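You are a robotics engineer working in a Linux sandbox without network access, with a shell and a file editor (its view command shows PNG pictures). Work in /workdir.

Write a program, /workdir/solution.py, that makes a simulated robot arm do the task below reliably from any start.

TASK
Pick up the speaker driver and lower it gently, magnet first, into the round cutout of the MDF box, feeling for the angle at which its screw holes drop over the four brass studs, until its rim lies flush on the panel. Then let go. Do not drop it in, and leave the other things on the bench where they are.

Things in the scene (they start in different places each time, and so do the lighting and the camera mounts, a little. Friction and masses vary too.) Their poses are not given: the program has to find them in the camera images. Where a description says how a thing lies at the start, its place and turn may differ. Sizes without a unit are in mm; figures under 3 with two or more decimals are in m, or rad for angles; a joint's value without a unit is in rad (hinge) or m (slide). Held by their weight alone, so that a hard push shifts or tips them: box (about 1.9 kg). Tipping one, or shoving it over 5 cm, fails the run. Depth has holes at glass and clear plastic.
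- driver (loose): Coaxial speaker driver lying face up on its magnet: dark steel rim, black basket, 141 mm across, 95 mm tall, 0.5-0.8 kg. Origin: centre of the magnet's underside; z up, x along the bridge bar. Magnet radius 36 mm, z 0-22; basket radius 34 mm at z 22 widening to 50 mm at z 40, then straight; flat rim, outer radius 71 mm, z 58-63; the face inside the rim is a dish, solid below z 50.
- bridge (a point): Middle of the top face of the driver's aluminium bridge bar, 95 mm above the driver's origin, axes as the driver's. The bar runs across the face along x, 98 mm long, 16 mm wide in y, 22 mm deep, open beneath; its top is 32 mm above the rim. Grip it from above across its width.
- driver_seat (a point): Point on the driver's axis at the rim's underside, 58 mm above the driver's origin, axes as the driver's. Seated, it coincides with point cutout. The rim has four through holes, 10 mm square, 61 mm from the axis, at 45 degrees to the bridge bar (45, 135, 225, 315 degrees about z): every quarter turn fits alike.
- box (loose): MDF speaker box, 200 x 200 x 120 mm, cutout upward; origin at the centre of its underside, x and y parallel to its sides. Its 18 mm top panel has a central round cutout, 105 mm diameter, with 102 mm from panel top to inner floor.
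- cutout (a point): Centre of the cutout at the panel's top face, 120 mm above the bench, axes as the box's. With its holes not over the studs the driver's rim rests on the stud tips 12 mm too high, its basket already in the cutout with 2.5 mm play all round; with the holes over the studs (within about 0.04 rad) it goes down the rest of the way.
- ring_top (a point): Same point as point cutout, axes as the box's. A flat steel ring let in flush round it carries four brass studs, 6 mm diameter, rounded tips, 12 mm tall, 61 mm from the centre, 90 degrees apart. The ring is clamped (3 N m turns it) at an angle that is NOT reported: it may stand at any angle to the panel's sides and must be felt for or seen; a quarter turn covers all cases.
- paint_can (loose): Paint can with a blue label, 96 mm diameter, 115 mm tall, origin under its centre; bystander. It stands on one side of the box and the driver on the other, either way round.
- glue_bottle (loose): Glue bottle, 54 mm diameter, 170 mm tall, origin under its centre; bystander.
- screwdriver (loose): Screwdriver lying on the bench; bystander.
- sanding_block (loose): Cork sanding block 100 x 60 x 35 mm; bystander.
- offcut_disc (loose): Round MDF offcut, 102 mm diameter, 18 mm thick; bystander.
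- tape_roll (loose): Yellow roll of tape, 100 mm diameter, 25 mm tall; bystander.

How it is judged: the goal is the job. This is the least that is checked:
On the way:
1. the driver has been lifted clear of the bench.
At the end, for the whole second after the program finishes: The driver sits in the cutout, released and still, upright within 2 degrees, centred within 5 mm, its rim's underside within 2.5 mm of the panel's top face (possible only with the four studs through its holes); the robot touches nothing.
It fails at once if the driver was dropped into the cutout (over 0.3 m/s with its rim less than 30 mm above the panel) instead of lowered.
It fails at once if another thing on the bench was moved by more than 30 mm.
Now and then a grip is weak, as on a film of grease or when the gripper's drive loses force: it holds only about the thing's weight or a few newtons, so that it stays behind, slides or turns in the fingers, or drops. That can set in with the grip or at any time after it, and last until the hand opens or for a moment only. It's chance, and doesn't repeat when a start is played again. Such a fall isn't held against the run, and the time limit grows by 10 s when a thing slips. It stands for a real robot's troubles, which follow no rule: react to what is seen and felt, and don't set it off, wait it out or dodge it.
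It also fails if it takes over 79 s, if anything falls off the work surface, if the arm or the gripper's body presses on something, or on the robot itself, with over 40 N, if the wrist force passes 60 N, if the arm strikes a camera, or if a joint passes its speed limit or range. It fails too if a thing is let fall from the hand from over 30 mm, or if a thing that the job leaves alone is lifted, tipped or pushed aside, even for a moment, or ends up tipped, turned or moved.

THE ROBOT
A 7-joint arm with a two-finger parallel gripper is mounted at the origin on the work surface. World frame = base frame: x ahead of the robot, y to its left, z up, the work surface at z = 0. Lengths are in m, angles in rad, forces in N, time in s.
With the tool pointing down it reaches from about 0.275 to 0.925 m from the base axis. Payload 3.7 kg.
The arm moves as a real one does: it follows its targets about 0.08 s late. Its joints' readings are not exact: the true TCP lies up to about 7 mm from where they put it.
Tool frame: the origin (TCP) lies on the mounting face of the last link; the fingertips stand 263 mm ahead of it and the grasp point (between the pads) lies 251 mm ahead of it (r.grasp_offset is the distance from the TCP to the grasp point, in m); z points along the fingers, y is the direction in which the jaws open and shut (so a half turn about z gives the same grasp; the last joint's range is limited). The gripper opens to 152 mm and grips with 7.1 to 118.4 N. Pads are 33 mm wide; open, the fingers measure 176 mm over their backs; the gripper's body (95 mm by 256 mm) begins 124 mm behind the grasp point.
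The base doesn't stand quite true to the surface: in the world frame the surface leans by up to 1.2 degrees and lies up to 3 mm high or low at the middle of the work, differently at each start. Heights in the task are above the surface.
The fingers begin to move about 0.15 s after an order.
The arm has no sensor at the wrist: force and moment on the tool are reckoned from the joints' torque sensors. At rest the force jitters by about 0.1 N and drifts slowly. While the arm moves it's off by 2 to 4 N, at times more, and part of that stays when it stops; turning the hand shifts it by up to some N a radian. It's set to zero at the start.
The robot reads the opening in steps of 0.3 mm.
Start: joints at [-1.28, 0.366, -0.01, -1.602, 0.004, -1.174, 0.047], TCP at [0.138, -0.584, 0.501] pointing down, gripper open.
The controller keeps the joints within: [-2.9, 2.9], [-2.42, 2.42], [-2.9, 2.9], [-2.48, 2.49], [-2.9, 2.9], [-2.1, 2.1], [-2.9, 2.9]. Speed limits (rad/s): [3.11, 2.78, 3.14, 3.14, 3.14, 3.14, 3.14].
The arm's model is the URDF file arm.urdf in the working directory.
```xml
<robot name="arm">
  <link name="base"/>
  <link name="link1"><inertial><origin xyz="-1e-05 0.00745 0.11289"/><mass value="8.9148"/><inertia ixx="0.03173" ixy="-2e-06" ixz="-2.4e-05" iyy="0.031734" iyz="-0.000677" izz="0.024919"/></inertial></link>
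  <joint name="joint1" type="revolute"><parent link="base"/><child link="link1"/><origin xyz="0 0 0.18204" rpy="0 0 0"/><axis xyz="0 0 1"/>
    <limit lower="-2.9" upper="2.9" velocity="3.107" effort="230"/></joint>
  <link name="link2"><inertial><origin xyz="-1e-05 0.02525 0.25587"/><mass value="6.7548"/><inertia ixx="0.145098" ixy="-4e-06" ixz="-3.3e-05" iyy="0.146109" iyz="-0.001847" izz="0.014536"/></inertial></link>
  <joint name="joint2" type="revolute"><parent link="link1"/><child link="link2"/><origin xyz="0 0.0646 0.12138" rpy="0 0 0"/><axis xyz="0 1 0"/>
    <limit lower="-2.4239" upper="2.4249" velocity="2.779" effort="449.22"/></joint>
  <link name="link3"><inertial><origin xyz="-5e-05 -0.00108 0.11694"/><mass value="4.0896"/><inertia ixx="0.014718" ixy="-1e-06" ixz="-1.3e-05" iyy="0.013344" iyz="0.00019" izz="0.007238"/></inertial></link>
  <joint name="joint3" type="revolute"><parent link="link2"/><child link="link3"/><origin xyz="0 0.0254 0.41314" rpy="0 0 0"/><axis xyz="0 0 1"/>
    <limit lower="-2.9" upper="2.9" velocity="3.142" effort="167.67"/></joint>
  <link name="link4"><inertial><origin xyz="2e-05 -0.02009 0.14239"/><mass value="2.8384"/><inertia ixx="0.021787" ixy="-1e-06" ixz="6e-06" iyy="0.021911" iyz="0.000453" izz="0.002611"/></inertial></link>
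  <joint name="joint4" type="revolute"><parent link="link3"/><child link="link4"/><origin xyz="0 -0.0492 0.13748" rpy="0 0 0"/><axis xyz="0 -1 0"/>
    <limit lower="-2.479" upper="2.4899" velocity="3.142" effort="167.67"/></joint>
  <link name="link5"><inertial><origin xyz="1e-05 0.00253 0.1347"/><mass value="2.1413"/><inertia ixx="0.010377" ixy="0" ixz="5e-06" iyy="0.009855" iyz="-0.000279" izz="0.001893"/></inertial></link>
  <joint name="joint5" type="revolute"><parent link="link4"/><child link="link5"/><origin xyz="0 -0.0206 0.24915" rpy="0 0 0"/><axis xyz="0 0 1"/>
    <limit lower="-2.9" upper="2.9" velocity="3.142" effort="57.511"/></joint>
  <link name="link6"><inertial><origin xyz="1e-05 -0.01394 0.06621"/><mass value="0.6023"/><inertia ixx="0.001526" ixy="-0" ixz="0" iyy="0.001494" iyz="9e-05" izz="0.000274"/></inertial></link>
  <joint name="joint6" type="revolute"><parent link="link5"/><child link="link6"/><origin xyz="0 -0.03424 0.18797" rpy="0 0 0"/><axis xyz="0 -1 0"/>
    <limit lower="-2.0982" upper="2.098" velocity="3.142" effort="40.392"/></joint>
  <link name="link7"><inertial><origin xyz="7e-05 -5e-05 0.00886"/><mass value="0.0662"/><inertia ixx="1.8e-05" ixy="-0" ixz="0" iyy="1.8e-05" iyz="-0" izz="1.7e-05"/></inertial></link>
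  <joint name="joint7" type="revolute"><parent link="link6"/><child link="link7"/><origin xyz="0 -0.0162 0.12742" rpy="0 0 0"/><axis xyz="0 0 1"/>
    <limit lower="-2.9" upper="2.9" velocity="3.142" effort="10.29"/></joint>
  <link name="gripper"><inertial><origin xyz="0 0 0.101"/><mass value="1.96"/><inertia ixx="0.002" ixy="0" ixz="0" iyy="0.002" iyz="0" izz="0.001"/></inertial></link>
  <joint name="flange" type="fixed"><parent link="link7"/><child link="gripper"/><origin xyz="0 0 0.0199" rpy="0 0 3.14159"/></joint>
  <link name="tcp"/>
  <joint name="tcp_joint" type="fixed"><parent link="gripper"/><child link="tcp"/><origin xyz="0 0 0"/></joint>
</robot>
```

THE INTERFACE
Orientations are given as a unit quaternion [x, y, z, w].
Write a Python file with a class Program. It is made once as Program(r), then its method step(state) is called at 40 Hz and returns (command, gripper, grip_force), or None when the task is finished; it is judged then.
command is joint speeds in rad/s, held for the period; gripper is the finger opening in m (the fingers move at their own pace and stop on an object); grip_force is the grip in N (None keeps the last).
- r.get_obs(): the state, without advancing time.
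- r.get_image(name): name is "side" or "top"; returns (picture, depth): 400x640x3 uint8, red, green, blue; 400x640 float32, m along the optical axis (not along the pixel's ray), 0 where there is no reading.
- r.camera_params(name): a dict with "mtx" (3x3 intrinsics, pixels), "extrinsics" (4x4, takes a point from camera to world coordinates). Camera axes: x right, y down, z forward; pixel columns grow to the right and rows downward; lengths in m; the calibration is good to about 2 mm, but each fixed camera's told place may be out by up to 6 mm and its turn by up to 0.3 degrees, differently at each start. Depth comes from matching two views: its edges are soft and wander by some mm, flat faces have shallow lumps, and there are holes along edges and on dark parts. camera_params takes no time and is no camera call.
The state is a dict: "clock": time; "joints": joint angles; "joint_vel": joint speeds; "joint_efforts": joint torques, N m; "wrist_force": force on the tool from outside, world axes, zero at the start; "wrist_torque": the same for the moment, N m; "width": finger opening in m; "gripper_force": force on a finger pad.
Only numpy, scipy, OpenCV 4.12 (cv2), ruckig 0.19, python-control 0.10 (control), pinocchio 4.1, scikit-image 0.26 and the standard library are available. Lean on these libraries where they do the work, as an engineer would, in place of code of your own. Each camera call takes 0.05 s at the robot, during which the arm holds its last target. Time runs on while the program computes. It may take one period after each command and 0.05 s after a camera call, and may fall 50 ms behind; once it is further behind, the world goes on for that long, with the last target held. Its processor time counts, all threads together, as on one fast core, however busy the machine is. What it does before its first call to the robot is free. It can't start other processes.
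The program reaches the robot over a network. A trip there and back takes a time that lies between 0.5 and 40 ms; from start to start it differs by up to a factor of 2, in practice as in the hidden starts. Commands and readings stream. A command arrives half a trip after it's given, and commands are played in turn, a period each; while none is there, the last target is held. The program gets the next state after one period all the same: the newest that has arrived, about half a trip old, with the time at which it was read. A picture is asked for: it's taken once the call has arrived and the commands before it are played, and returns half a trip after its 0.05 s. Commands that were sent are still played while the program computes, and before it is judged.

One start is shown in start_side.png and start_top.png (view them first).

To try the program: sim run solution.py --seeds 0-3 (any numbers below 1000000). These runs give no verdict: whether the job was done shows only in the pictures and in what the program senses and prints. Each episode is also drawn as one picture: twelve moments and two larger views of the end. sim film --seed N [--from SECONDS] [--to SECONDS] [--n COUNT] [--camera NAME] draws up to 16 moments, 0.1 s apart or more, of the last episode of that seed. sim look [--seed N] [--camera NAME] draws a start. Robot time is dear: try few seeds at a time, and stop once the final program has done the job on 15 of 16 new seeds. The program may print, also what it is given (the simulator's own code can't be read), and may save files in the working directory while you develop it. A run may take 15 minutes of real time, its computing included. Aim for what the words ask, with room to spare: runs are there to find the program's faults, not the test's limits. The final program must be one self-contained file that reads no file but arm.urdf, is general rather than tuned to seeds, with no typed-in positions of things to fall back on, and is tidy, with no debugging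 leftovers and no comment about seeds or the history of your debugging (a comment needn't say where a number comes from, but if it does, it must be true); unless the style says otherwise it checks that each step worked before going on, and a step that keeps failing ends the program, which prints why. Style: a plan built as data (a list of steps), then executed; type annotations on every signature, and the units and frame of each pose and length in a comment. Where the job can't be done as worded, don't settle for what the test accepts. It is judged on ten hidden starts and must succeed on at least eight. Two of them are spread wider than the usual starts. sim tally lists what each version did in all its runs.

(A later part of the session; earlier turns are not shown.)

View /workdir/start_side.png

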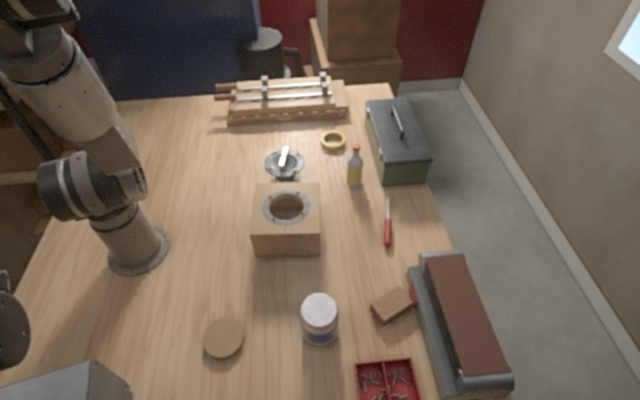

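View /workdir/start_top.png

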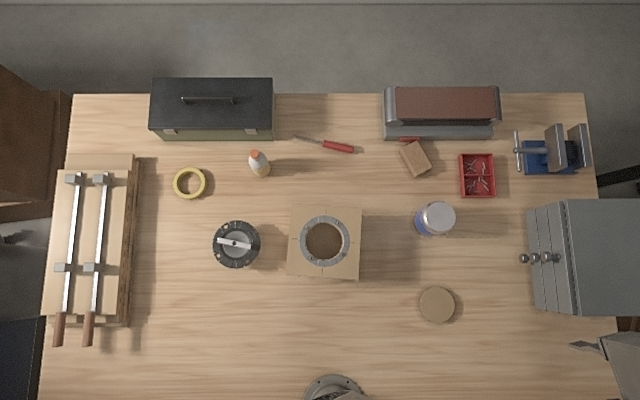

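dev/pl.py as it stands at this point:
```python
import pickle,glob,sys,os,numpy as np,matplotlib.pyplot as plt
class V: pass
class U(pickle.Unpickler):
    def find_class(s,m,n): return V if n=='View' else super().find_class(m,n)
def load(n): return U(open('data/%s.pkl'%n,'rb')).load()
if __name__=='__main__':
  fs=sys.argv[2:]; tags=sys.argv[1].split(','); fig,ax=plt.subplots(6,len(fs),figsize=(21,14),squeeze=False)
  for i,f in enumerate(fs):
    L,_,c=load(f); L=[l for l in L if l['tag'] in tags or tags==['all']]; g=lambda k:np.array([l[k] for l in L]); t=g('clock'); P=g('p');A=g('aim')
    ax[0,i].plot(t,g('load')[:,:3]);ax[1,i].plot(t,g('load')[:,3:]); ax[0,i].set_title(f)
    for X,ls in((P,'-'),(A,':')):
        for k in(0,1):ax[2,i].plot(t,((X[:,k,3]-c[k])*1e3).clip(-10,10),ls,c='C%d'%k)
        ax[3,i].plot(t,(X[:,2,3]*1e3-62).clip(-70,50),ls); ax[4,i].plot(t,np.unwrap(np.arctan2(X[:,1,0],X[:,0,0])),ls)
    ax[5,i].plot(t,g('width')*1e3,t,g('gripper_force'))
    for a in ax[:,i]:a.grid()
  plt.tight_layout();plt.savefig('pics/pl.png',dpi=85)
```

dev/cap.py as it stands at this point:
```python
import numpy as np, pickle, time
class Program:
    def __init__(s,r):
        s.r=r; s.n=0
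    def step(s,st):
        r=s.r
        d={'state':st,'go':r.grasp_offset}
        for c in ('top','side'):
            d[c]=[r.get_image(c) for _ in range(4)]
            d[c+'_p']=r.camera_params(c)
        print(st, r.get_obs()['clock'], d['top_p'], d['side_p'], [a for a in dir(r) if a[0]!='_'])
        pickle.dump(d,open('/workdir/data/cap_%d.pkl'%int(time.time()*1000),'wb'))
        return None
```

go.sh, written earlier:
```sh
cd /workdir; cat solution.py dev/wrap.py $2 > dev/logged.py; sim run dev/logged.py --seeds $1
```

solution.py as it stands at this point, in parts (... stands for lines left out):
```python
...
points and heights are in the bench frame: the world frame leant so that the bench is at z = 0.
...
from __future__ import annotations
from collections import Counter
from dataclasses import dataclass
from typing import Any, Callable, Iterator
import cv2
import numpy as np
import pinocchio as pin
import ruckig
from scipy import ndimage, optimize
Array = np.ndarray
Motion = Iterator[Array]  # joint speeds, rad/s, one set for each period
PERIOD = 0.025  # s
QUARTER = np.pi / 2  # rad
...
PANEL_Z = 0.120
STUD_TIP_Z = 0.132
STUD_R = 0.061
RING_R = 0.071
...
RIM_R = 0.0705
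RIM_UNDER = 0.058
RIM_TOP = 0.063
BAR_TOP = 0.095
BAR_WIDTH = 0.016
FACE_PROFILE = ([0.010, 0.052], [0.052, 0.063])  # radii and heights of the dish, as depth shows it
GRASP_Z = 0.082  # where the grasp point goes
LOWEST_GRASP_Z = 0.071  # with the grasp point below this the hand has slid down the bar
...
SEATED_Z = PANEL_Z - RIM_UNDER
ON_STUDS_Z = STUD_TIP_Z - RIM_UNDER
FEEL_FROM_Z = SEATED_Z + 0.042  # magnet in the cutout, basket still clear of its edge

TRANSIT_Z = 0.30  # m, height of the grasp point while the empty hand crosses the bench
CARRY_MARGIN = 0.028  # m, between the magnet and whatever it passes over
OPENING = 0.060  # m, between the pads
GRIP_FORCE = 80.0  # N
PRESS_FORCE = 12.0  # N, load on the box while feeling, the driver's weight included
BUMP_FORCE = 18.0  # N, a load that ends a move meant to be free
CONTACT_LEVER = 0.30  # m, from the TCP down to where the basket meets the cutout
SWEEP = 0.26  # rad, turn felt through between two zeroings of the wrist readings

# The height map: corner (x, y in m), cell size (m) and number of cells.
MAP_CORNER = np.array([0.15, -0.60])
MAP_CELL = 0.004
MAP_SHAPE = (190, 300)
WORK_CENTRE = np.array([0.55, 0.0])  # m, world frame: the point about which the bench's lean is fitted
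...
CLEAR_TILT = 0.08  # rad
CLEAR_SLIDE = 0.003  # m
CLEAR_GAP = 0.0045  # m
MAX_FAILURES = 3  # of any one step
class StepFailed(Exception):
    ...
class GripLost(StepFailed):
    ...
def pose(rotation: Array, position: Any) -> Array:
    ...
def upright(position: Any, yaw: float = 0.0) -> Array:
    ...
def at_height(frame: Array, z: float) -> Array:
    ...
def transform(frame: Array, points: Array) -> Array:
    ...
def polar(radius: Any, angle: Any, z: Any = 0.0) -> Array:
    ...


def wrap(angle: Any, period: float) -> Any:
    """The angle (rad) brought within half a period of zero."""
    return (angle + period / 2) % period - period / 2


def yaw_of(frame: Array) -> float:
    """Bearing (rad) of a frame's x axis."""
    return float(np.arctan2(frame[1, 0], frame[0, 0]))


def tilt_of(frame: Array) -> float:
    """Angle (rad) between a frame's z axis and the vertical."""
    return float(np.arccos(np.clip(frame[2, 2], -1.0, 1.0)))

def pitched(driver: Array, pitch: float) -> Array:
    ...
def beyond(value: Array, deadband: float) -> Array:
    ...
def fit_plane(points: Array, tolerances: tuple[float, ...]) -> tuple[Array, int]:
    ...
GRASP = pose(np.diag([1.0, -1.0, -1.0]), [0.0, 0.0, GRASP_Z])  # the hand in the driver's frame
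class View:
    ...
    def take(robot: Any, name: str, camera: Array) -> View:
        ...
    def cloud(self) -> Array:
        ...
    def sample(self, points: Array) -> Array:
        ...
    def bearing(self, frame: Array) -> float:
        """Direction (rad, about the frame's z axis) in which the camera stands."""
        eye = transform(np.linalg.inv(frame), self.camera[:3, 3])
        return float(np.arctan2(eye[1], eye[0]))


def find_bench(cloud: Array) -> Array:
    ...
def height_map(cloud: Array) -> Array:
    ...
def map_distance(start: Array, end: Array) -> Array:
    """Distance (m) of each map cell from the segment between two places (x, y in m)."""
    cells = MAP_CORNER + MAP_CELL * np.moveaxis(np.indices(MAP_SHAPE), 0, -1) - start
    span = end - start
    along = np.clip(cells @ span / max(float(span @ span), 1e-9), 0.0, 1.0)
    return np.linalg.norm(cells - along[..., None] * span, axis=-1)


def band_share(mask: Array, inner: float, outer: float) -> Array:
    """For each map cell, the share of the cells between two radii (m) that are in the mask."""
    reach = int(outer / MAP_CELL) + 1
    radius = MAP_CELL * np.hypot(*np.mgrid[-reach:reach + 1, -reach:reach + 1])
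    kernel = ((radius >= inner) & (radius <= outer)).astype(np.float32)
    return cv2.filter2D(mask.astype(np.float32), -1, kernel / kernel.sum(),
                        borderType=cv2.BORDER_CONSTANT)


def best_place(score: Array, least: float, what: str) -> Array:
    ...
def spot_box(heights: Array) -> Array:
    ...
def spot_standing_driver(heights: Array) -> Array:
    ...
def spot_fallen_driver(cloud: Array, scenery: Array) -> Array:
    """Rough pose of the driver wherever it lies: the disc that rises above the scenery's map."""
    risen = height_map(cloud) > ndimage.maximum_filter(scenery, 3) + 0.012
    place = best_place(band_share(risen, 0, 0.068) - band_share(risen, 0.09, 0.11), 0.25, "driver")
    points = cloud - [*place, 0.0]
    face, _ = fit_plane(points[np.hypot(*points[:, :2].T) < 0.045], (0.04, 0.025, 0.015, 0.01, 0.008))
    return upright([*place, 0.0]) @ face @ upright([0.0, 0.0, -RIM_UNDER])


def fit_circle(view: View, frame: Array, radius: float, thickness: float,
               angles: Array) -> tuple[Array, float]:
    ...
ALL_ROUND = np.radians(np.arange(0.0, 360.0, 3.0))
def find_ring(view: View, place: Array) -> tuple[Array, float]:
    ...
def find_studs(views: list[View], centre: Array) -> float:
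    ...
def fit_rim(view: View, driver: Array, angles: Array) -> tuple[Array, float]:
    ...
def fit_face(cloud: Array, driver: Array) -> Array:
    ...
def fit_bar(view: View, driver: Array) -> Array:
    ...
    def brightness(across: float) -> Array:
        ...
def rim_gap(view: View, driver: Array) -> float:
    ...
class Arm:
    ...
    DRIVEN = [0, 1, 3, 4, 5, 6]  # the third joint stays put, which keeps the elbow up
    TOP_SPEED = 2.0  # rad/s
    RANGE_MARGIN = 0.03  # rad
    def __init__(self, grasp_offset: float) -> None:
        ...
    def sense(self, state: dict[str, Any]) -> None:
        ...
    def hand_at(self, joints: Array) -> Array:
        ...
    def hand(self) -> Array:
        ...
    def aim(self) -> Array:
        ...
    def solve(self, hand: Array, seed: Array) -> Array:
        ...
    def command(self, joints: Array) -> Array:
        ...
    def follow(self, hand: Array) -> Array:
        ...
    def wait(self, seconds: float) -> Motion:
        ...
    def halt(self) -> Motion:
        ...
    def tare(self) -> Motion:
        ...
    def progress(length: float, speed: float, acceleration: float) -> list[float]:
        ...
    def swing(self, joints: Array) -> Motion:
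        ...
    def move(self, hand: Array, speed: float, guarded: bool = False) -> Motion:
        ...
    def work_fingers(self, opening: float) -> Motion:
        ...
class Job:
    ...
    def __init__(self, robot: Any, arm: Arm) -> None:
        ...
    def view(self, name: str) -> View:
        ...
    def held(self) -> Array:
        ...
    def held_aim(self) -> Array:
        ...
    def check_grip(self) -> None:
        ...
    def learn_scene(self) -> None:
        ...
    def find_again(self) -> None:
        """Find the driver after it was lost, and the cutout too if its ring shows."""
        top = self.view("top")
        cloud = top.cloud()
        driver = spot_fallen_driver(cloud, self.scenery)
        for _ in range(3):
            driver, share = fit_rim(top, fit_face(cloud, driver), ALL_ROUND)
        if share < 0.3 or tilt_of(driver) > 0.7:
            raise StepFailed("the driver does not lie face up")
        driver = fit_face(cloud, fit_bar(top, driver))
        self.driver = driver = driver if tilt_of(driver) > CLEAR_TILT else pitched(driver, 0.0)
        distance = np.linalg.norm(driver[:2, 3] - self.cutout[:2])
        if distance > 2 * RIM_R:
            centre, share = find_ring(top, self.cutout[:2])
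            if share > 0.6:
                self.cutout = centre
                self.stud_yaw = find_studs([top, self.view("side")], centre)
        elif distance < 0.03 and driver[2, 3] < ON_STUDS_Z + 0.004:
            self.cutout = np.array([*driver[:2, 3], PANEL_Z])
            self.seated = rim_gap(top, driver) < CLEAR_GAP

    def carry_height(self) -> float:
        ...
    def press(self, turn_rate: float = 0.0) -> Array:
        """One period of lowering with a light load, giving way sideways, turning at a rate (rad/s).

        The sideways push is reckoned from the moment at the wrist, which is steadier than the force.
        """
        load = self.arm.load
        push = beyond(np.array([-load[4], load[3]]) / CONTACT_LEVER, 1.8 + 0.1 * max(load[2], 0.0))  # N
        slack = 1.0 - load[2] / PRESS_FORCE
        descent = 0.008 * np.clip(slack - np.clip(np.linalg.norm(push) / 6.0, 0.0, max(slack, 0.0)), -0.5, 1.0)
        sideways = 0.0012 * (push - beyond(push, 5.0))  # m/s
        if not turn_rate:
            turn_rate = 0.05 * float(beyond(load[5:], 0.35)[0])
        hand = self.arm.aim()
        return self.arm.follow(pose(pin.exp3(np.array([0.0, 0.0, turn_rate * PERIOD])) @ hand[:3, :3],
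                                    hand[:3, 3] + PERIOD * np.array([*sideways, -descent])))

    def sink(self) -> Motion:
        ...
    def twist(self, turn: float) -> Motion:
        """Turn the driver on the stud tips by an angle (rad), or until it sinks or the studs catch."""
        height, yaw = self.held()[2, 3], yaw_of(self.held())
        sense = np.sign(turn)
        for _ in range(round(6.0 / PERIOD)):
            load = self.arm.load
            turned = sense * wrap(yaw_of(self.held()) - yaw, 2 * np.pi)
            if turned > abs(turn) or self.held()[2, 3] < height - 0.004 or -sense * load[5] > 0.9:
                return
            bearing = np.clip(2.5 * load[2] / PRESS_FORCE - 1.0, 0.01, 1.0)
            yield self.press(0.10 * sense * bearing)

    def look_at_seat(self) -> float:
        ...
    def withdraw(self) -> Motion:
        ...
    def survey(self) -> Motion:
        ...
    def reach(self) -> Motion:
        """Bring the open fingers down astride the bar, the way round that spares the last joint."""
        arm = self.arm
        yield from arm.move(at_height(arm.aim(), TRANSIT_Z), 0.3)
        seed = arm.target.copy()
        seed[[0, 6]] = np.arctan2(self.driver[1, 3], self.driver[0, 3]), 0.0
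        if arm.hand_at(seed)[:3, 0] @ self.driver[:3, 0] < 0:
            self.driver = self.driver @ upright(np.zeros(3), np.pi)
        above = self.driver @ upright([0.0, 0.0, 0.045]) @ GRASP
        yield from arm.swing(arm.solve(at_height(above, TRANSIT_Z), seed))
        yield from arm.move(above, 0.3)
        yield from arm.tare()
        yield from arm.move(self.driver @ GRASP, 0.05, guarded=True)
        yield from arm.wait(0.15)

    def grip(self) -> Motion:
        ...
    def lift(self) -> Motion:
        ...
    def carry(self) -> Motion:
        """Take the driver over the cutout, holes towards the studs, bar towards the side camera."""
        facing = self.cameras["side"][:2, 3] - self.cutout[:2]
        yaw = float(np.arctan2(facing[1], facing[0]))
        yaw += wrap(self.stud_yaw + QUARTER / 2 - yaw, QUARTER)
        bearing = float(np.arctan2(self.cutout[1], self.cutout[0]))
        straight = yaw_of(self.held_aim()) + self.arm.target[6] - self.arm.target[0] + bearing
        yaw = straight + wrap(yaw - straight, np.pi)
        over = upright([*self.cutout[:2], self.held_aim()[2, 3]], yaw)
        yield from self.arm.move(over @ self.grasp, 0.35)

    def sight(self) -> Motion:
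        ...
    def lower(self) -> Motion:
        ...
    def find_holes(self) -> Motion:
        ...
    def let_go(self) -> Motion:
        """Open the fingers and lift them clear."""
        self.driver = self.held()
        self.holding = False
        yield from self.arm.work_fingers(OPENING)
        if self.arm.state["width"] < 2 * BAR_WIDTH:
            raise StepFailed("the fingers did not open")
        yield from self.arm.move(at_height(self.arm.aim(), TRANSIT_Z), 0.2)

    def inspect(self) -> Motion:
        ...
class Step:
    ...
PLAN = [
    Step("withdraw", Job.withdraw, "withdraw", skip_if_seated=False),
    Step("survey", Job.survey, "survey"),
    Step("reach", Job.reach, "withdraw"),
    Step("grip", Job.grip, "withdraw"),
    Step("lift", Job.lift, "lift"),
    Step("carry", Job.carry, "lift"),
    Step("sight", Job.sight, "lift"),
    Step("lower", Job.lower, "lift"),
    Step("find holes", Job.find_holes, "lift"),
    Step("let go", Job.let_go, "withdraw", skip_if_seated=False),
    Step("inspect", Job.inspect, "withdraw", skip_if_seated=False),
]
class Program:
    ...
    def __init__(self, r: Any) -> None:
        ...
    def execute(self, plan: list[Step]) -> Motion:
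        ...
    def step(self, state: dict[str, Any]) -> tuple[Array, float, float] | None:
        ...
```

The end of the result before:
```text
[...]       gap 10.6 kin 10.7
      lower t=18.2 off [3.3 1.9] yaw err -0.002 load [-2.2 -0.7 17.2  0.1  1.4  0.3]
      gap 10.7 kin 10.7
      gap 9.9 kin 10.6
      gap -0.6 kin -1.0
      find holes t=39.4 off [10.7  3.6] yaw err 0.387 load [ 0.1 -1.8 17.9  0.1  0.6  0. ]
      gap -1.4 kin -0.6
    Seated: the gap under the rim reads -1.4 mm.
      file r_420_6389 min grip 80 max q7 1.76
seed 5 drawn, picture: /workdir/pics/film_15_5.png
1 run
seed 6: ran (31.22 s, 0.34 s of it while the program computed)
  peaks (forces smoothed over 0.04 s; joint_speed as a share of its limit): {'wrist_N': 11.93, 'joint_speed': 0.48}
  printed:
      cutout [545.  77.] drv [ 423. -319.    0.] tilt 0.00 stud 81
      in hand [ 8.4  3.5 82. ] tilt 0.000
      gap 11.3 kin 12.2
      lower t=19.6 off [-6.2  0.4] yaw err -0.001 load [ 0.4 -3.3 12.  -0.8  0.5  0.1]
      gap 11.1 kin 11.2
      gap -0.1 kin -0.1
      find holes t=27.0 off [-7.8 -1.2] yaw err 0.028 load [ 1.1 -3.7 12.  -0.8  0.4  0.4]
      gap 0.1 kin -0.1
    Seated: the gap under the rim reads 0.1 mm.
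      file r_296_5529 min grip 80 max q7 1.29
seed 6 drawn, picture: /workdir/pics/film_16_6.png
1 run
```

```bash
cd /workdir; python dev/pl.py "lower,find holes" r_308_5553 r_420_6389 r_296_5529
```

View /workdir/pics/pl.png

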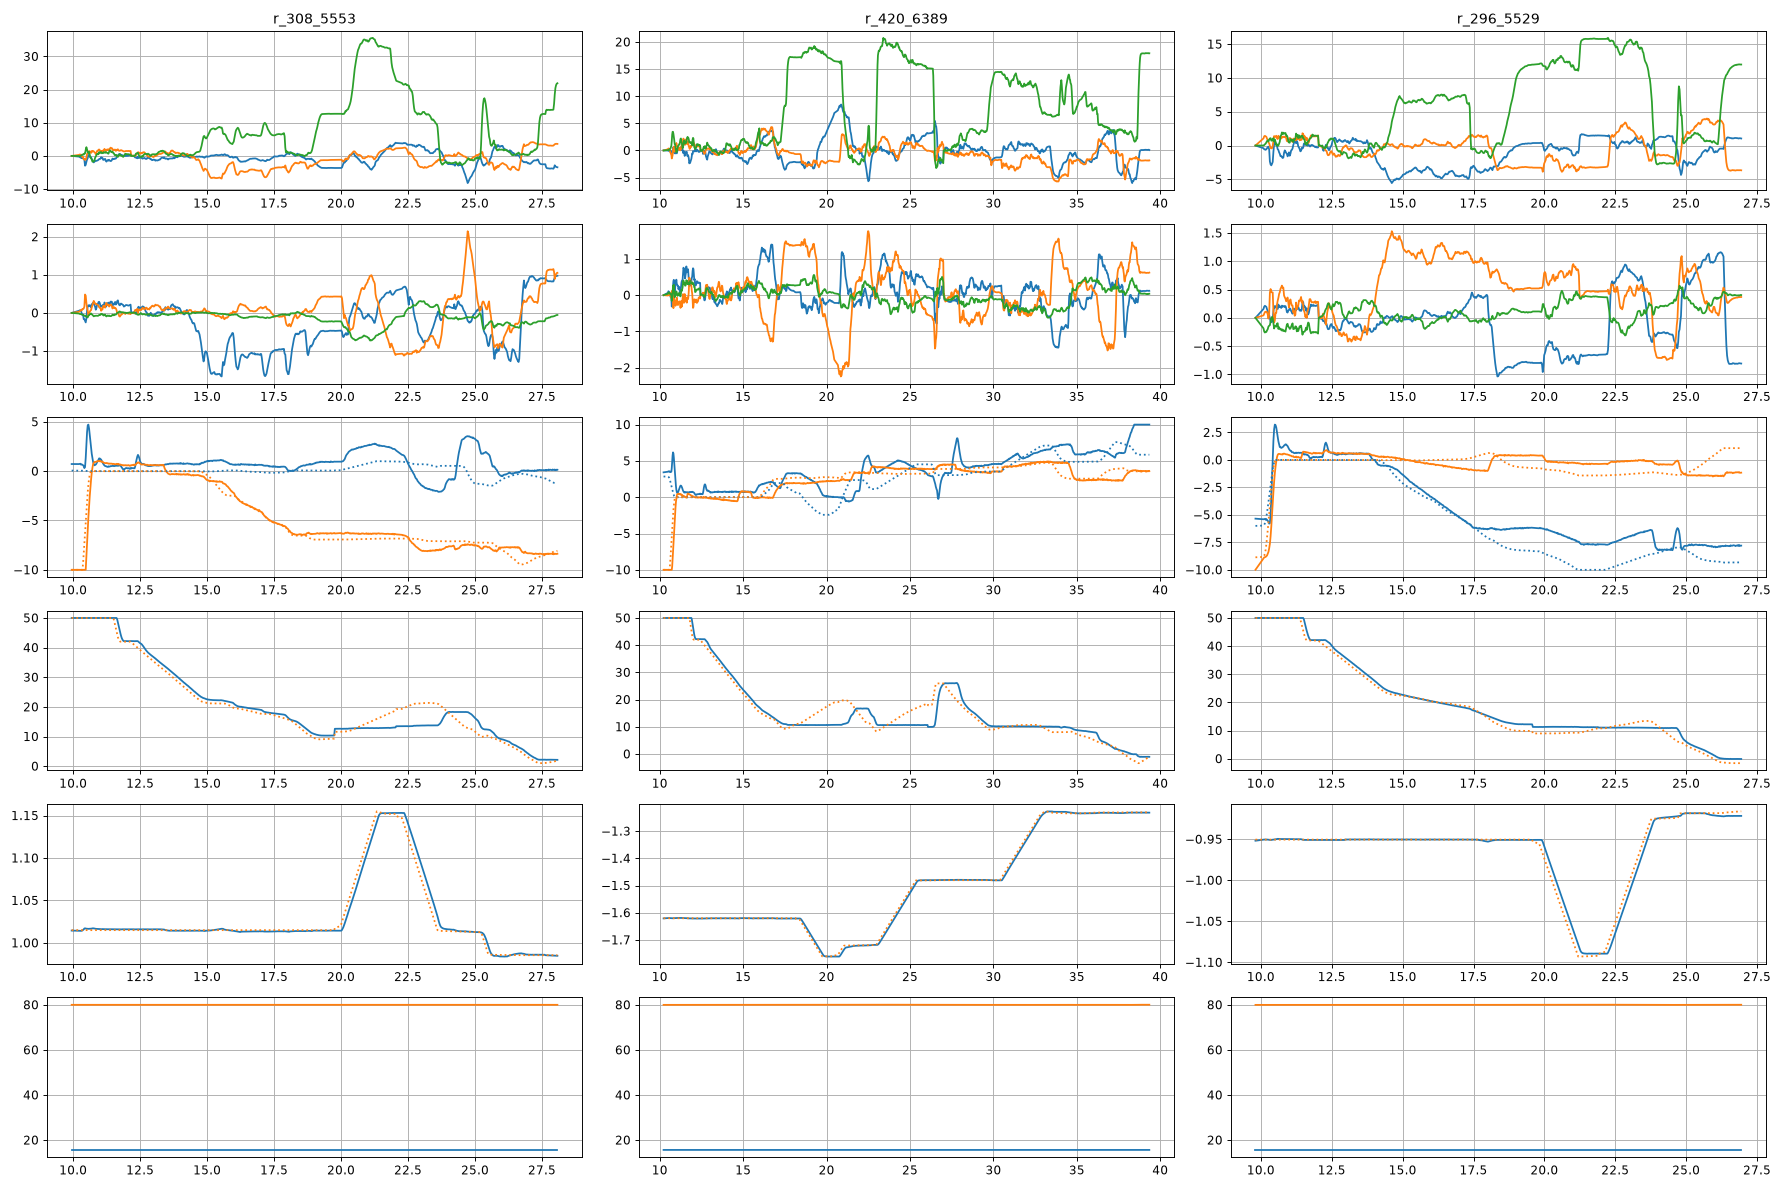

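```bash
cd /workdir; python - <<'E'
s=open('solution.py').read()
s=s.replace('''        slack = 1.0 - load[2] / PRESS_FORCE
        descent = 0.008 * np.clip(slack - np.clip(np.linalg.norm(push) / 6.0, 0.0, max(slack, 0.0)), -0.5, 1.0)
''','''        slack = np.clip(1.0 - load[2] / PRESS_FORCE - np.linalg.norm(push) / 6.0, 0.0, 1.0)
        # Joint friction makes backing off jerky, so it is kept for a real overload.
        descent = -0.004 if load[2] > 2.2 * PRESS_FORCE else 0.008 * slack  # m/s
''')
s=s.replace('''        sense = np.sign(turn)
''','''        sense = np.sign(turn)
        climbing = max(self.arm.load[2], PRESS_FORCE) + 6.0  # N, the load as a stud leaves its hole
''')
s=s.replace('''            if turned > abs(turn) or self.held()[2, 3] < height - 0.004 or -sense * load[5] > 0.9:
''','''            caught = load[2] > climbing or -sense * load[5] > 0.8
            if turned > abs(turn) or self.held()[2, 3] < height - 0.004 or caught:
''')
open('solution.py','w').write(s)
E
mk(){ cat > dev/d_$1.py <<E
_n=[0]
def HOOK(s,st,o):
    P=s.job.held(); d=np.linalg.norm(P[:2,3]-s.job.cutout[:2]); z=P[2,3]; tag=_tag[0]
    if o is not None and (0<_n[0]<8 or (_n[0]==0 and ($2))):
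        if not _n[0]: print('  DROP at',round(st['clock'],2),round(d,3),round(z,3))
        _n[0]+=1; return o[0],0.022,o[2]
    return o
E
}
mk a "tag=='carry'"; mk b "tag=='carry' and d<0.13"; mk c "tag=='carry' and d<0.2";  mk d "tag=='lower'"
sh dev/go.sh 7 dev/d_a.py; sh dev/go.sh 8 dev/d_b.py; sh dev/go.sh 9 dev/d_c.py;  sh dev/go.sh 10 dev/d_d.py
```

```text
seed 7: ran (16.26 s, 0.37 s of it while the program computed)
  peaks (forces smoothed over 0.04 s; joint_speed as a share of its limit): {'wrist_N': 11.07, 'joint_speed': 0.36}
  printed:
      cutout [416. -65.] drv [583. 274.   0.] tilt 0.00 stud 82
      DROP at 8.57 0.379 0.158
    9.1 s: step 'carry' failed: the driver slipped out of the fingers.
    13.6 s: step 'survey' failed: the driver does not lie face up.
    14.1 s: step 'survey' failed: the driver does not lie face up.
    14.6 s: step 'survey' failed: the driver's face is not seen.
    Giving up: step 'survey' keeps failing.
      file r_149_4161 min grip 0 max q7 1.58
seed 7 drawn, picture: /workdir/pics/film_17_7.png
1 run
seed 8: ran (35.97 s, 0.44 s of it while the program computed)
  peaks (forces smoothed over 0.04 s; joint_speed as a share of its limit): {'wrist_N': 9.82, 'joint_speed': 0.36}
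  printed:
      cutout [558.   5.] drv [441. 285.   0.] tilt 0.00 stud 31
      DROP at 9.63 0.126 0.165
    10.1 s: step 'carry' failed: the driver slipped out of the fingers.
      cutout [558.   5.] drv [544.  35. 117.] tilt 0.54 stud 31
      in hand [-1.2  2.4 87.1] tilt 0.000
      gap 1.5 kin -0.1
      lower t=31.7 off [ 1.1 -0.5] yaw err -0.000 load [-2.6 -2.2 12.8  0.5  0.4  0.2]
      gap 2.3 kin 1.5
    Seated: the gap under the rim reads 2.3 mm.
      file r_344_5583 min grip 0 max q7 1.63
seed 8 drawn, picture: /workdir/pics/film_18_8.png
1 run
seed 9: ran (35.46 s, 0.44 s of it while the program computed)
  peaks (forces smoothed over 0.04 s; joint_speed as a share of its limit): {'wrist_N': 16.31, 'joint_speed': 0.36}
  printed:
      cutout [657.  45.] drv [ 383. -241.    0.] tilt 0.00 stud 2
      DROP at 8.97 0.197 0.165
    9.4 s: step 'carry' failed: the driver slipped out of the fingers.
      cutout [657.  47.] drv [ 579. -130.   -0.] tilt 0.00 stud 89
      in hand [-1.6  4.2 82. ] tilt 0.000
      gap 1.7 kin -0.5
      lower t=31.2 off [ 0.4 -0.2] yaw err 0.000 load [-3.7 -1.5 21.6 -0.3  1.3  0.2]
      gap 1.0 kin 1.7
    Seated: the gap under the rim reads 1.0 mm.
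      file r_339_6566 min grip 0 max q7 0.91
seed 9 drawn, picture: /workdir/pics/film_19_9.png
1 run
seed 10: ran (21.42 s, 0.68 s of it while the program computed)
  peaks (forces smoothed over 0.04 s; joint_speed as a share of its limit): {'wrist_N': 10.5, 'joint_speed': 0.55}
  printed:
      cutout [598.  15.] drv [395. 317.   0.] tilt 0.00 stud 14
      in hand [-10.    2.7  82. ] tilt 0.000
      DROP at 10.8 0.01 0.162
    11.5 s: step 'lower' failed: the driver slipped out of the fingers.
      gap -0.7 kin -0.8
      cutout [598.  15.] drv [598.  15.  61.] tilt 0.00 stud 14
    16.8 s: step 'inspect' failed: the driver's face is not seen.
      gap -0.0 kin -0.1
      cutout [598.  15.] drv [598.  15.  62.] tilt 0.00 stud 14
    18.2 s: step 'inspect' failed: the driver's face is not seen.
      gap 0.1 kin -0.4
      cutout [598.  15.] drv [598.  15.  62.] tilt 0.00 stud 14
    19.7 s: step 'inspect' failed: the driver's face is not seen.
    Giving up: step 'inspect' keeps failing.
      file r_200_5980 min grip 0 max q7 0.98
seed 10 drawn, picture: /workdir/pics/film_20_10.png
1 run
```

```bash
cd /workdir; sim film --seed 7 --from 8.4 --to 10 --n 12 --camera side
```

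View /workdir/pics/film_17_7.png

View /workdir/pics/film_18_8.png

View /workdir/pics/film_20_10.png

```text
picture: /workdir/pics/part_0_7.png
```

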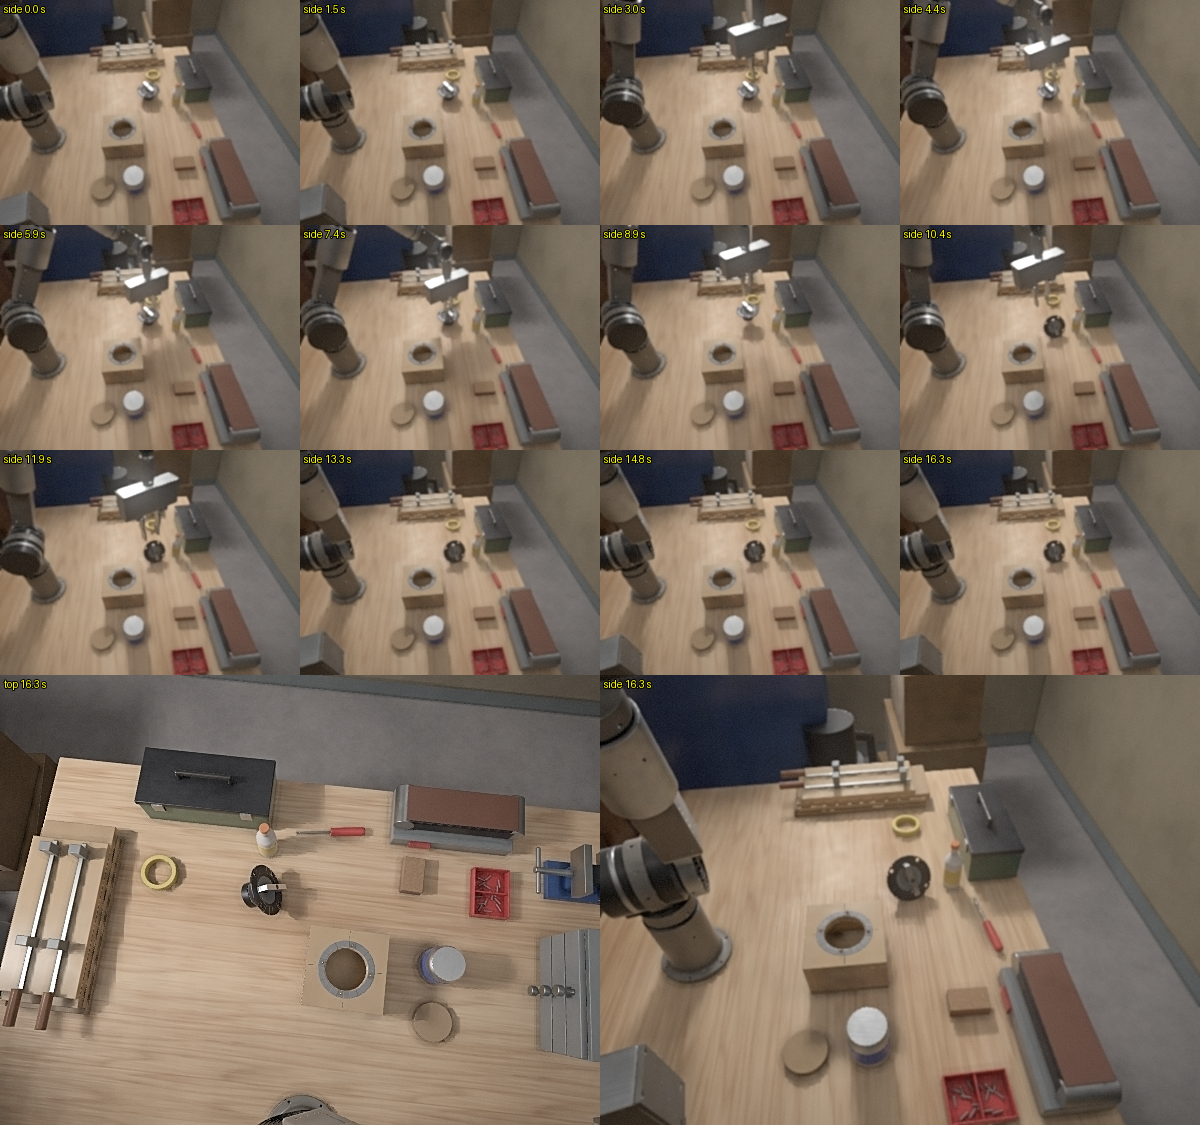

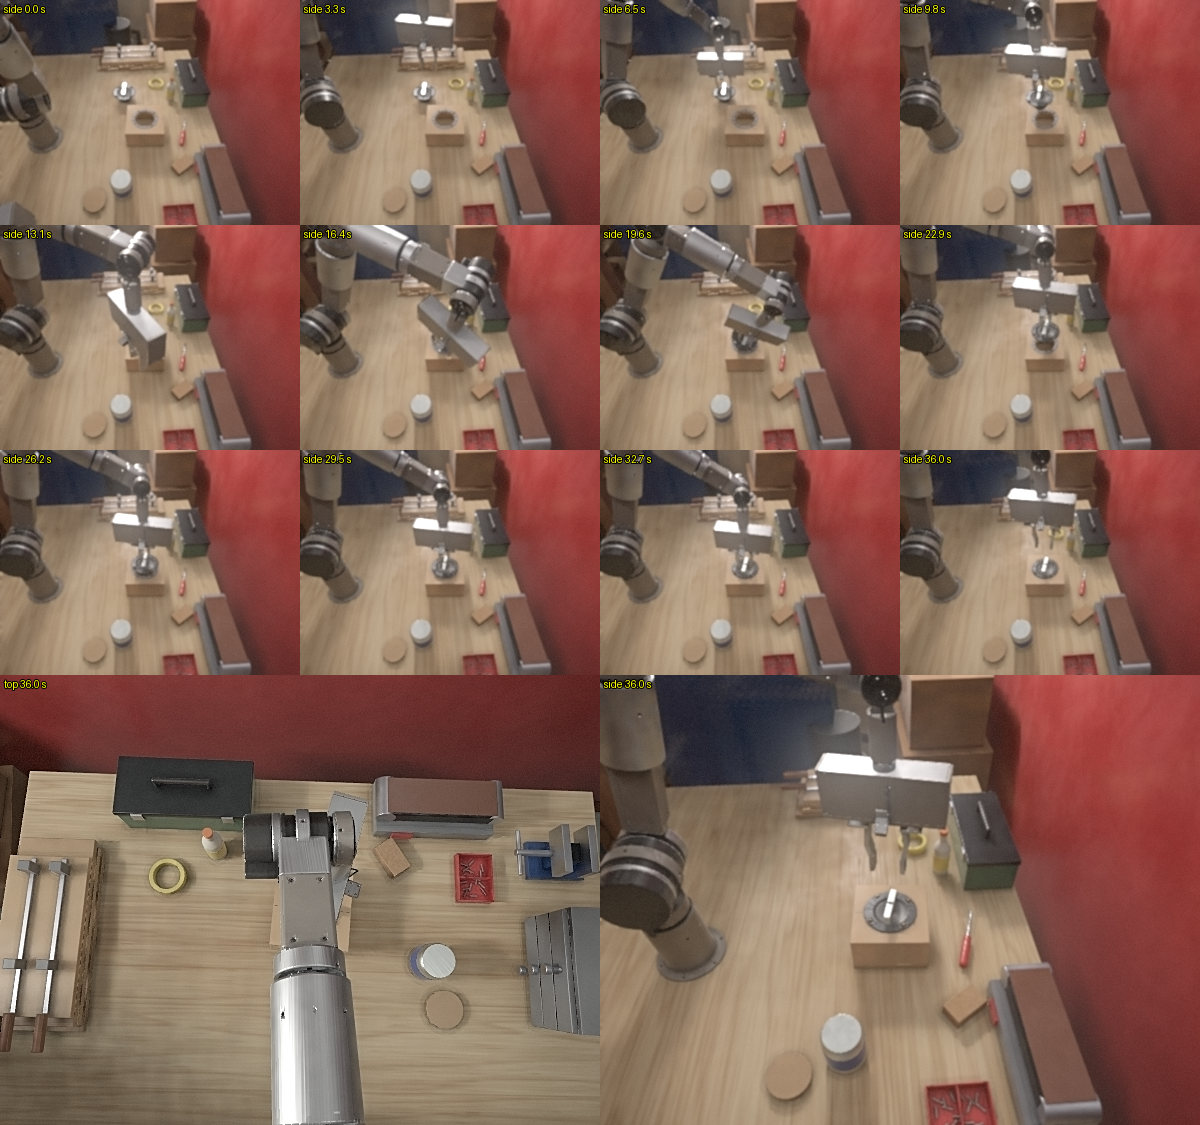

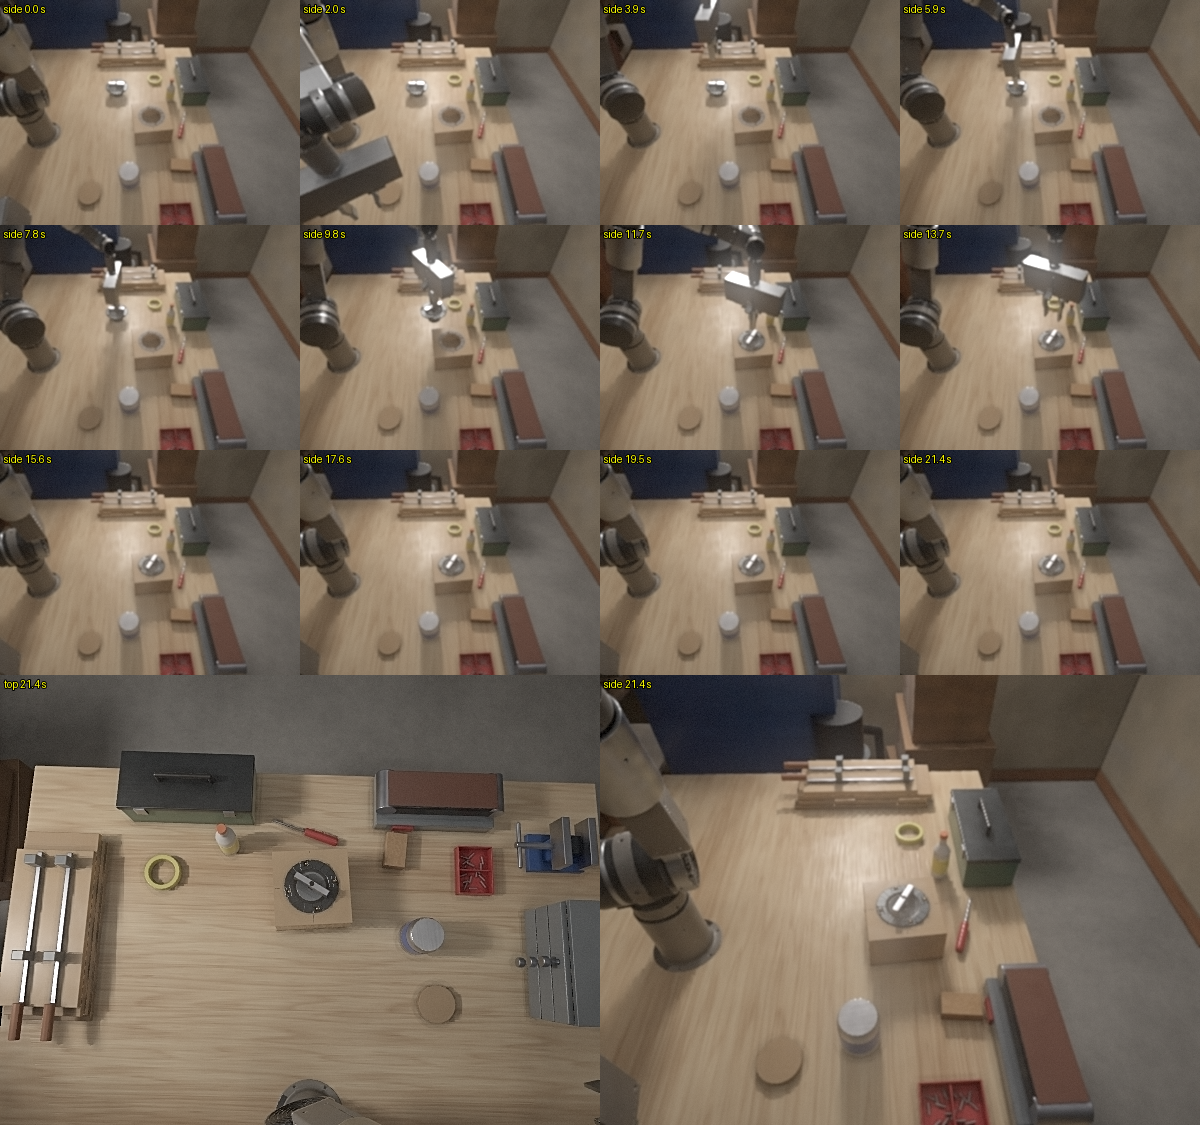

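```bash
cd /workdir; python - <<'E'
s=open('solution.py').read()
def rep(a,b):
    global s
    assert a in s,a
    s=s.replace(a,b)
rep('''        self.driver = self.held()
        self.holding = False
''','''        if self.holding:
            self.driver = self.held()
        self.holding = False
''')
rep('''def yaw_of(frame: Array) -> float:
    """Bearing (rad) of a frame's x axis."""
    return float(np.arctan2(frame[1, 0], frame[0, 0]))
''','''def bearing_of(vector: Array) -> float:
    """Direction (rad) of a vector about z."""
    return float(np.arctan2(vector[1], vector[0]))


def yaw_of(frame: Array) -> float:
    """Bearing (rad) of a frame's x axis."""
    return bearing_of(frame[:3, 0])
''')
rep('''        eye = transform(np.linalg.inv(frame), self.camera[:3, 3])
        return float(np.arctan2(eye[1], eye[0]))
''','''        return bearing_of(transform(np.linalg.inv(frame), self.camera[:3, 3]))
''')
rep('''        seed[[0, 6]] = np.arctan2(self.driver[1, 3], self.driver[0, 3]), 0.0
''','''        seed[0] = bearing_of(self.driver[:3, 3])
        seed[6] = (seed[0] - bearing_of(self.cutout)) / 2
''')
a=s.index("        facing = self.cameras"); b=s.index("        yield from self.arm.move(over @")
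s=s[:a]+'''        start, joints = self.held_aim(), self.arm.target
        facing = bearing_of(self.cameras["side"][:3, 3] - self.cutout)
        yaw = facing + wrap(self.stud_yaw + QUARTER / 2 - facing, QUARTER)
        turn = wrap(yaw - yaw_of(start), np.pi)
        last_joint = joints[6] - joints[0] + bearing_of(self.cutout) - turn  # rad, on arrival
        if abs(last_joint) > 2.4:
            turn += np.sign(last_joint) * np.pi
        over = upright([*self.cutout[:2], start[2, 3]], yaw_of(start) + turn)
'''+s[b:]
rep("BUMP_FORCE = 18.0","BUMP_FORCE = 14.0")
rep("self.driver @ GRASP, 0.05, guarded","self.driver @ GRASP, 0.04, guarded")
rep('''    risen = height_map(cloud) > ndimage.maximum_filter(scenery, 3) + 0.012
''','''    heights = height_map(cloud)
    risen = (heights > ndimage.maximum_filter(scenery, 3) + 0.012) & (heights < STUD_TIP_Z + BAR_TOP)
''')
rep('''        self.driver = driver = driver if tilt_of(driver) > CLEAR_TILT else pitched(driver, 0.0)
''','''        if tilt_of(driver) < CLEAR_TILT:
            driver = pitched(driver, 0.0)
        elif not hand_fits(driver @ GRASP, self.scenery):
            raise StepFailed("the driver leans where the hand cannot get at it")
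        self.driver = driver
''')
rep('''def band_share(''','''def hand_fits(hand: Array, heights: Array) -> bool:
    """Whether the underside of the gripper's body stays above a height map with the hand at a pose."""
    x, y = np.mgrid[-0.06:0.061:0.01, -0.14:0.141:0.01].reshape(2, -1)  # m, hand frame, with a margin
    underside = transform(hand, np.c_[x, y, np.full_like(x, -0.114)])
    below = ndimage.map_coordinates(heights, ((underside[:, :2] - MAP_CORNER) / MAP_CELL).T, order=0)
    return bool((underside[:, 2] > below).all())


def band_share(''')
open('solution.py','w').write(s)
E
cat > dev/kin.py <<'E'
import sys;sys.path.insert(0,'.')
from solution import *
rng=np.random.default_rng(0); q0=np.array([-1.28,.366,-.01,-1.602,.004,-1.174,.047]); out=[];bad=0
for i in range(300):
    a=Arm(.251); j=Job(None,a); st=lambda:dict(joints=a.target.copy() if a.state else q0,wrist_force=np.zeros(3),wrist_torque=np.zeros(3),width=.016,clock=0)
    a.sense(st()); j.park=q0; j.scenery=np.zeros(MAP_SHAPE); j.cameras={'side':upright([.52,-.72,.93])}
    j.cutout=np.array([rng.uniform(.36,.72),rng.uniform(-.16,.16),.12]); j.stud_yaw=rng.uniform(0,QUARTER)
    j.driver=upright([rng.uniform(.3,.7),rng.choice([-1,1])*rng.uniform(.18,.46),0],rng.uniform(0,np.pi))
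    Q=[];z=[]
    try:
        for f in(j.reach,j.lift,j.carry,j.withdraw):
            for v in f():
                a.sense(st());Q.append(np.r_[a.target,v]);h=a.aim()
                if f==j.reach and np.linalg.norm(h[:2,3]-j.driver[:2,3])>.01 and len(Q)>30:z.append(h[2,3])
            if f==j.carry: assert abs(wrap(yaw_of(j.held())-j.stud_yaw-np.pi/4,QUARTER))<1e-3
    except StepFailed as e: bad+=1;print(f.__name__,e,j.cutout,j.driver[:2,3])
    out.append(np.r_[abs(np.array(Q)).max(0),-min(z)])
print(bad,np.max(out,0).round(2))
E
python dev/kin.py
sed -i 's/^        print.*$//; s/range(4)/range(3)/' dev/cap.py; sim run dev/cap.py --seeds 20-43 | tail -1
cat > dev/t3.py <<'E'
import sys,pickle,glob,time;sys.path.insert(0,'.')
import solution as S
from solution import *
np.set_printoptions(precision=1,suppress=True,linewidth=200)
class R:
    def __init__(s,d):s.d=d;s.n=0
    def get_image(s,c): s.n+=1; return s.d[c][s.n%len(s.d[c])]
    def camera_params(s,c): return s.d[c+'_p']
fc=S.fit_circle;bp=S.best_place
def f(*a):
    o=fc(*a); print('c%.2f'%o[1],end=' '); return o
def g(s,*a): print('s%.2f'%s.max(),end=' '); return bp(s,*a)
S.fit_circle=f;S.best_place=g
for fn in sorted(glob.glob('data/cap*')):
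    d=pickle.load(open(fn,'rb')); j=Job(R(d),Arm(.251)); j.learn_scene(); D=j.driver
    V=[j.view(c) for c in('top','side')]
    y=fit_rim(V[1],D,ALL_ROUND)[0]
    try: by=np.degrees(wrap(yaw_of(fit_bar(V[1],y))-yaw_of(D),np.pi))
    except StepFailed: by=np.nan
    a=j.arm; a.state={'joints':0}; j.held=lambda:D
    print(j.cutout[:2]*1e3,D[:2,3]*1e3,'stud',[round(np.degrees(find_studs(v,j.cutout))) for v in(V[:1],V[1:],V)],'drv diff',(y-D)[:2,3]*1e3,'bar %.1f'%by,'carry %.3f'%j.carry_height(),hand_fits(D@GRASP,j.scenery),'z %.1f'%(transform(a.bench,np.array([.55,0,0]))[2]*1e3))
E
python dev/t3.py
```

```text
0 [ 1.28  0.85  0.01  2.32  0.01  1.55  2.46  1.1   0.59  0.    0.99  0.01
  0.83  2.   -0.3 ]
24 run
s1.00 c0.99 s1.00 c0.89 s0.98 c0.99 c0.50 [594.6 -20.8] [400.5 311.8] stud [68, 68, 68] drv diff [-1.   1.5] bar 2.5 carry 0.160 True z -2.8
s1.00 c1.00 s1.00 c0.93 s0.99 c0.96 c0.84 [575.    7.3] [ 446.3 -220.4] stud [61, 61, 61] drv diff [1.5 0.9] bar -2.5 carry 0.160 True z 0.8
s1.00 c0.99 s1.00 c0.88 s0.98 c0.98 c1.00 [496.1  -3.5] [ 459.2 -408.6] stud [84, 83, 83] drv diff [1.3 1.5] bar 0.5 carry 0.160 True z 1.7
s1.00 c1.00 s0.99 c0.90 s0.97 c0.89 c0.83 [522.3 112. ] [ 569.8 -238.5] stud [26, 26, 26] drv diff [-0.5  0.3] bar -1.0 carry 0.160 True z -0.3
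s1.00 c0.99 s1.00 c0.96 s0.99 c0.91 c0.93 [643.  -24.4] [ 436.7 -224. ] stud [68, 67, 68] drv diff [2.4 0.1] bar 2.5 carry 0.160 True z -1.6
s1.00 c1.00 s0.99 c0.67 s0.99 c0.99 c0.90 [555.4  85.7] [ 452.  -306.3] stud [8, 9, 8] drv diff [ 2.6 -2.2] bar -0.5 carry 0.160 True z 1.0
s1.00 c0.99 s0.99 c0.90 s0.98 c0.92 c0.49 [651.9 -65.1] [564.7 285. ] stud [42, 43, 42] drv diff [-0.   0.4] bar 14.0 carry 0.160 True z 3.1
s1.00 c1.00 s1.00 c0.89 s0.99 c0.98 c0.95 [562.6  -3.4] [ 566.6 -291.2] stud [45, 47, 46] drv diff [ 0.6 -1.6] bar 0.0 carry 0.160 True z 4.4
s1.00 c0.99 s0.99 c0.77 s1.00 c0.96 c0.69 [571.4  38.8] [ 425.7 -200.6] stud [39, 38, 38] drv diff [0.7 0.9] bar -1.0 carry 0.160 True z -0.9
s1.00 c1.00 s1.00 c0.75 s0.98 c0.98 c0.82 [631.9  77.4] [ 519.  -264.6] stud [26, 26, 26] drv diff [ 2.7 -1.3] bar -1.5 carry 0.160 True z 3.2
s1.00 c1.00 s0.99 c0.70 s0.99 c0.98 c0.38 [465.   33.4] [484.4 289.6] stud [25, 23, 24] drv diff [0.4 5.3] bar -18.5 carry 0.160 True z -3.6
s1.00 c1.00 s1.00 c0.95 s0.97 c0.93 c0.67 [584.9 -52.3] [525.4 334.5] stud [13, 13, 13] drv diff [1.9 0.2] bar 1.0 carry 0.160 True z 3.3
s1.00 c1.00 s1.00 c0.81 s0.98 c0.92 c0.85 [ 508.5 -103.1] [ 520.  -334.3] stud [33, 36, 35] drv diff [ 1.5 -0.2] bar -1.5 carry 0.160 True z -3.7
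s1.00 c1.00 s0.99 c0.76 s0.97 c0.97 c0.93 [466.8  68.6] [ 519.3 -348.8] stud [76, 78, 76] drv diff [-1.2 -0.6] bar 0.0 carry 0.160 True z 1.3
s1.00 c1.00 s1.00 c0.82 s0.97 c0.99 c0.98 [560.2  52.1] [ 468.3 -365.8] stud [6, 6, 6] drv diff [-2.3 -1.3] bar 0.0 carry 0.160 True z 1.2
s1.00 c0.99 s1.00 c0.88 s0.99 c0.98 c0.59 [642.3  27.3] [529.2 259.2] stud [5, 5, 5] drv diff [ 0.8 -0.4] bar -5.5 carry 0.160 True z -0.6
s1.00 c0.97 s1.00 c0.94 s0.98 c0.82 c0.81 [569.6 -28.4] [ 582.2 -251.3] stud [7, 7, 7] drv diff [0.1 1.8] bar 0.0 carry 0.160 True z -4.8
s1.00 c0.99 s0.99 c0.76 s0.98 c0.85 c0.82 [519.   48.1] [ 549.9 -232.1] stud [27, 29, 28] drv diff [0.7 1.3] bar 1.0 carry 0.160 True z 5.4
s0.99 c0.99 s1.00 c0.92 s0.98 c0.79 c0.57 [628.6 -52.4] [402.2 396.3] stud [44, 44, 44] drv diff [-0.5 -2. ] bar -6.0 carry 0.160 True z -0.2
s1.00 c1.00 s0.99 c0.72 s0.99 c0.83 c0.47 [424.3 110.3] [495.5 309.4] stud [55, 56, 55] drv diff [-1.  -0.3] bar -13.5 carry 0.160 True z 5.4
s1.00 c1.00 s1.00 c0.96 s0.99 c0.81 c0.93 [514.9 -24.2] [ 574.5 -305.5] stud [50, 49, 50] drv diff [-2.3  2.8] bar -0.5 carry 0.160 True z -3.4
s1.00 c1.00 s1.00 c0.81 s0.99 c0.97 c0.97 [618.8   0.5] [ 426.3 -309.1] stud [13, 13, 13] drv diff [-0.4  0.8] bar -0.5 carry 0.160 True z 2.1
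s1.00 c1.00 s1.00 c0.97 s0.99 c0.95 c0.73 [ 579.1 -106.8] [ 378.3 -230.5] stud [75, 75, 75] drv diff [-0.7  0.3] bar 1.5 carry 0.160 True z 4.1
s1.00 c1.00 s1.00 c0.95 s0.99 c0.84 c0.94 [542.6 -72. ] [ 537.6 -282.4] stud [86, 86, 86] drv diff [-0.2  1.9] bar -1.0 carry 0.160 True z 1.2
s1.00 c1.00 s0.99 c0.96 s0.98 c0.99 c0.95 [508.9  49.3] [ 489.6 -281.9] stud [88, 88, 88] drv diff [-0.3  0.9] bar -2.5 carry 0.160 True z 3.8
s1.00 c1.00 s1.00 c0.88 s0.97 c0.93 c0.72 [575.1  -2.8] [ 600.5 -293.3] stud [84, 82, 83] drv diff [-0.1  0.1] bar 0.5 carry 0.160 True z 5.9
s1.00 c1.00 s0.99 c0.60 s0.98 c0.95 c0.64 [551.8 -19.2] [ 456.9 -238.7] stud [86, 87, 87] drv diff [-0.9  0.4] bar 0.5 carry 0.160 True z 0.9
s1.00 c0.99 s1.00 c0.94 s0.98 c0.97 c0.71 [536.1 -98.3] [ 375.  -423.7] stud [21, 19, 20] drv diff [-1.8  0.5] bar -1.5 carry 0.160 True z 1.5
s1.00 c0.99 s1.00 c0.80 s0.99 c0.95 c0.96 [696.7 -45.4] [ 393.9 -267.9] stud [15, 15, 15] drv diff [-1.4 -1.4] bar 0.5 carry 0.160 True z 4.5
s1.00 c0.99 s1.00 c0.74 s0.99 c0.86 c0.68 [566.9  79.1] [ 523.5 -192.6] stud [0, 0, 0] drv diff [-2.1 -0.2] bar 0.5 carry 0.160 True z 4.6
```

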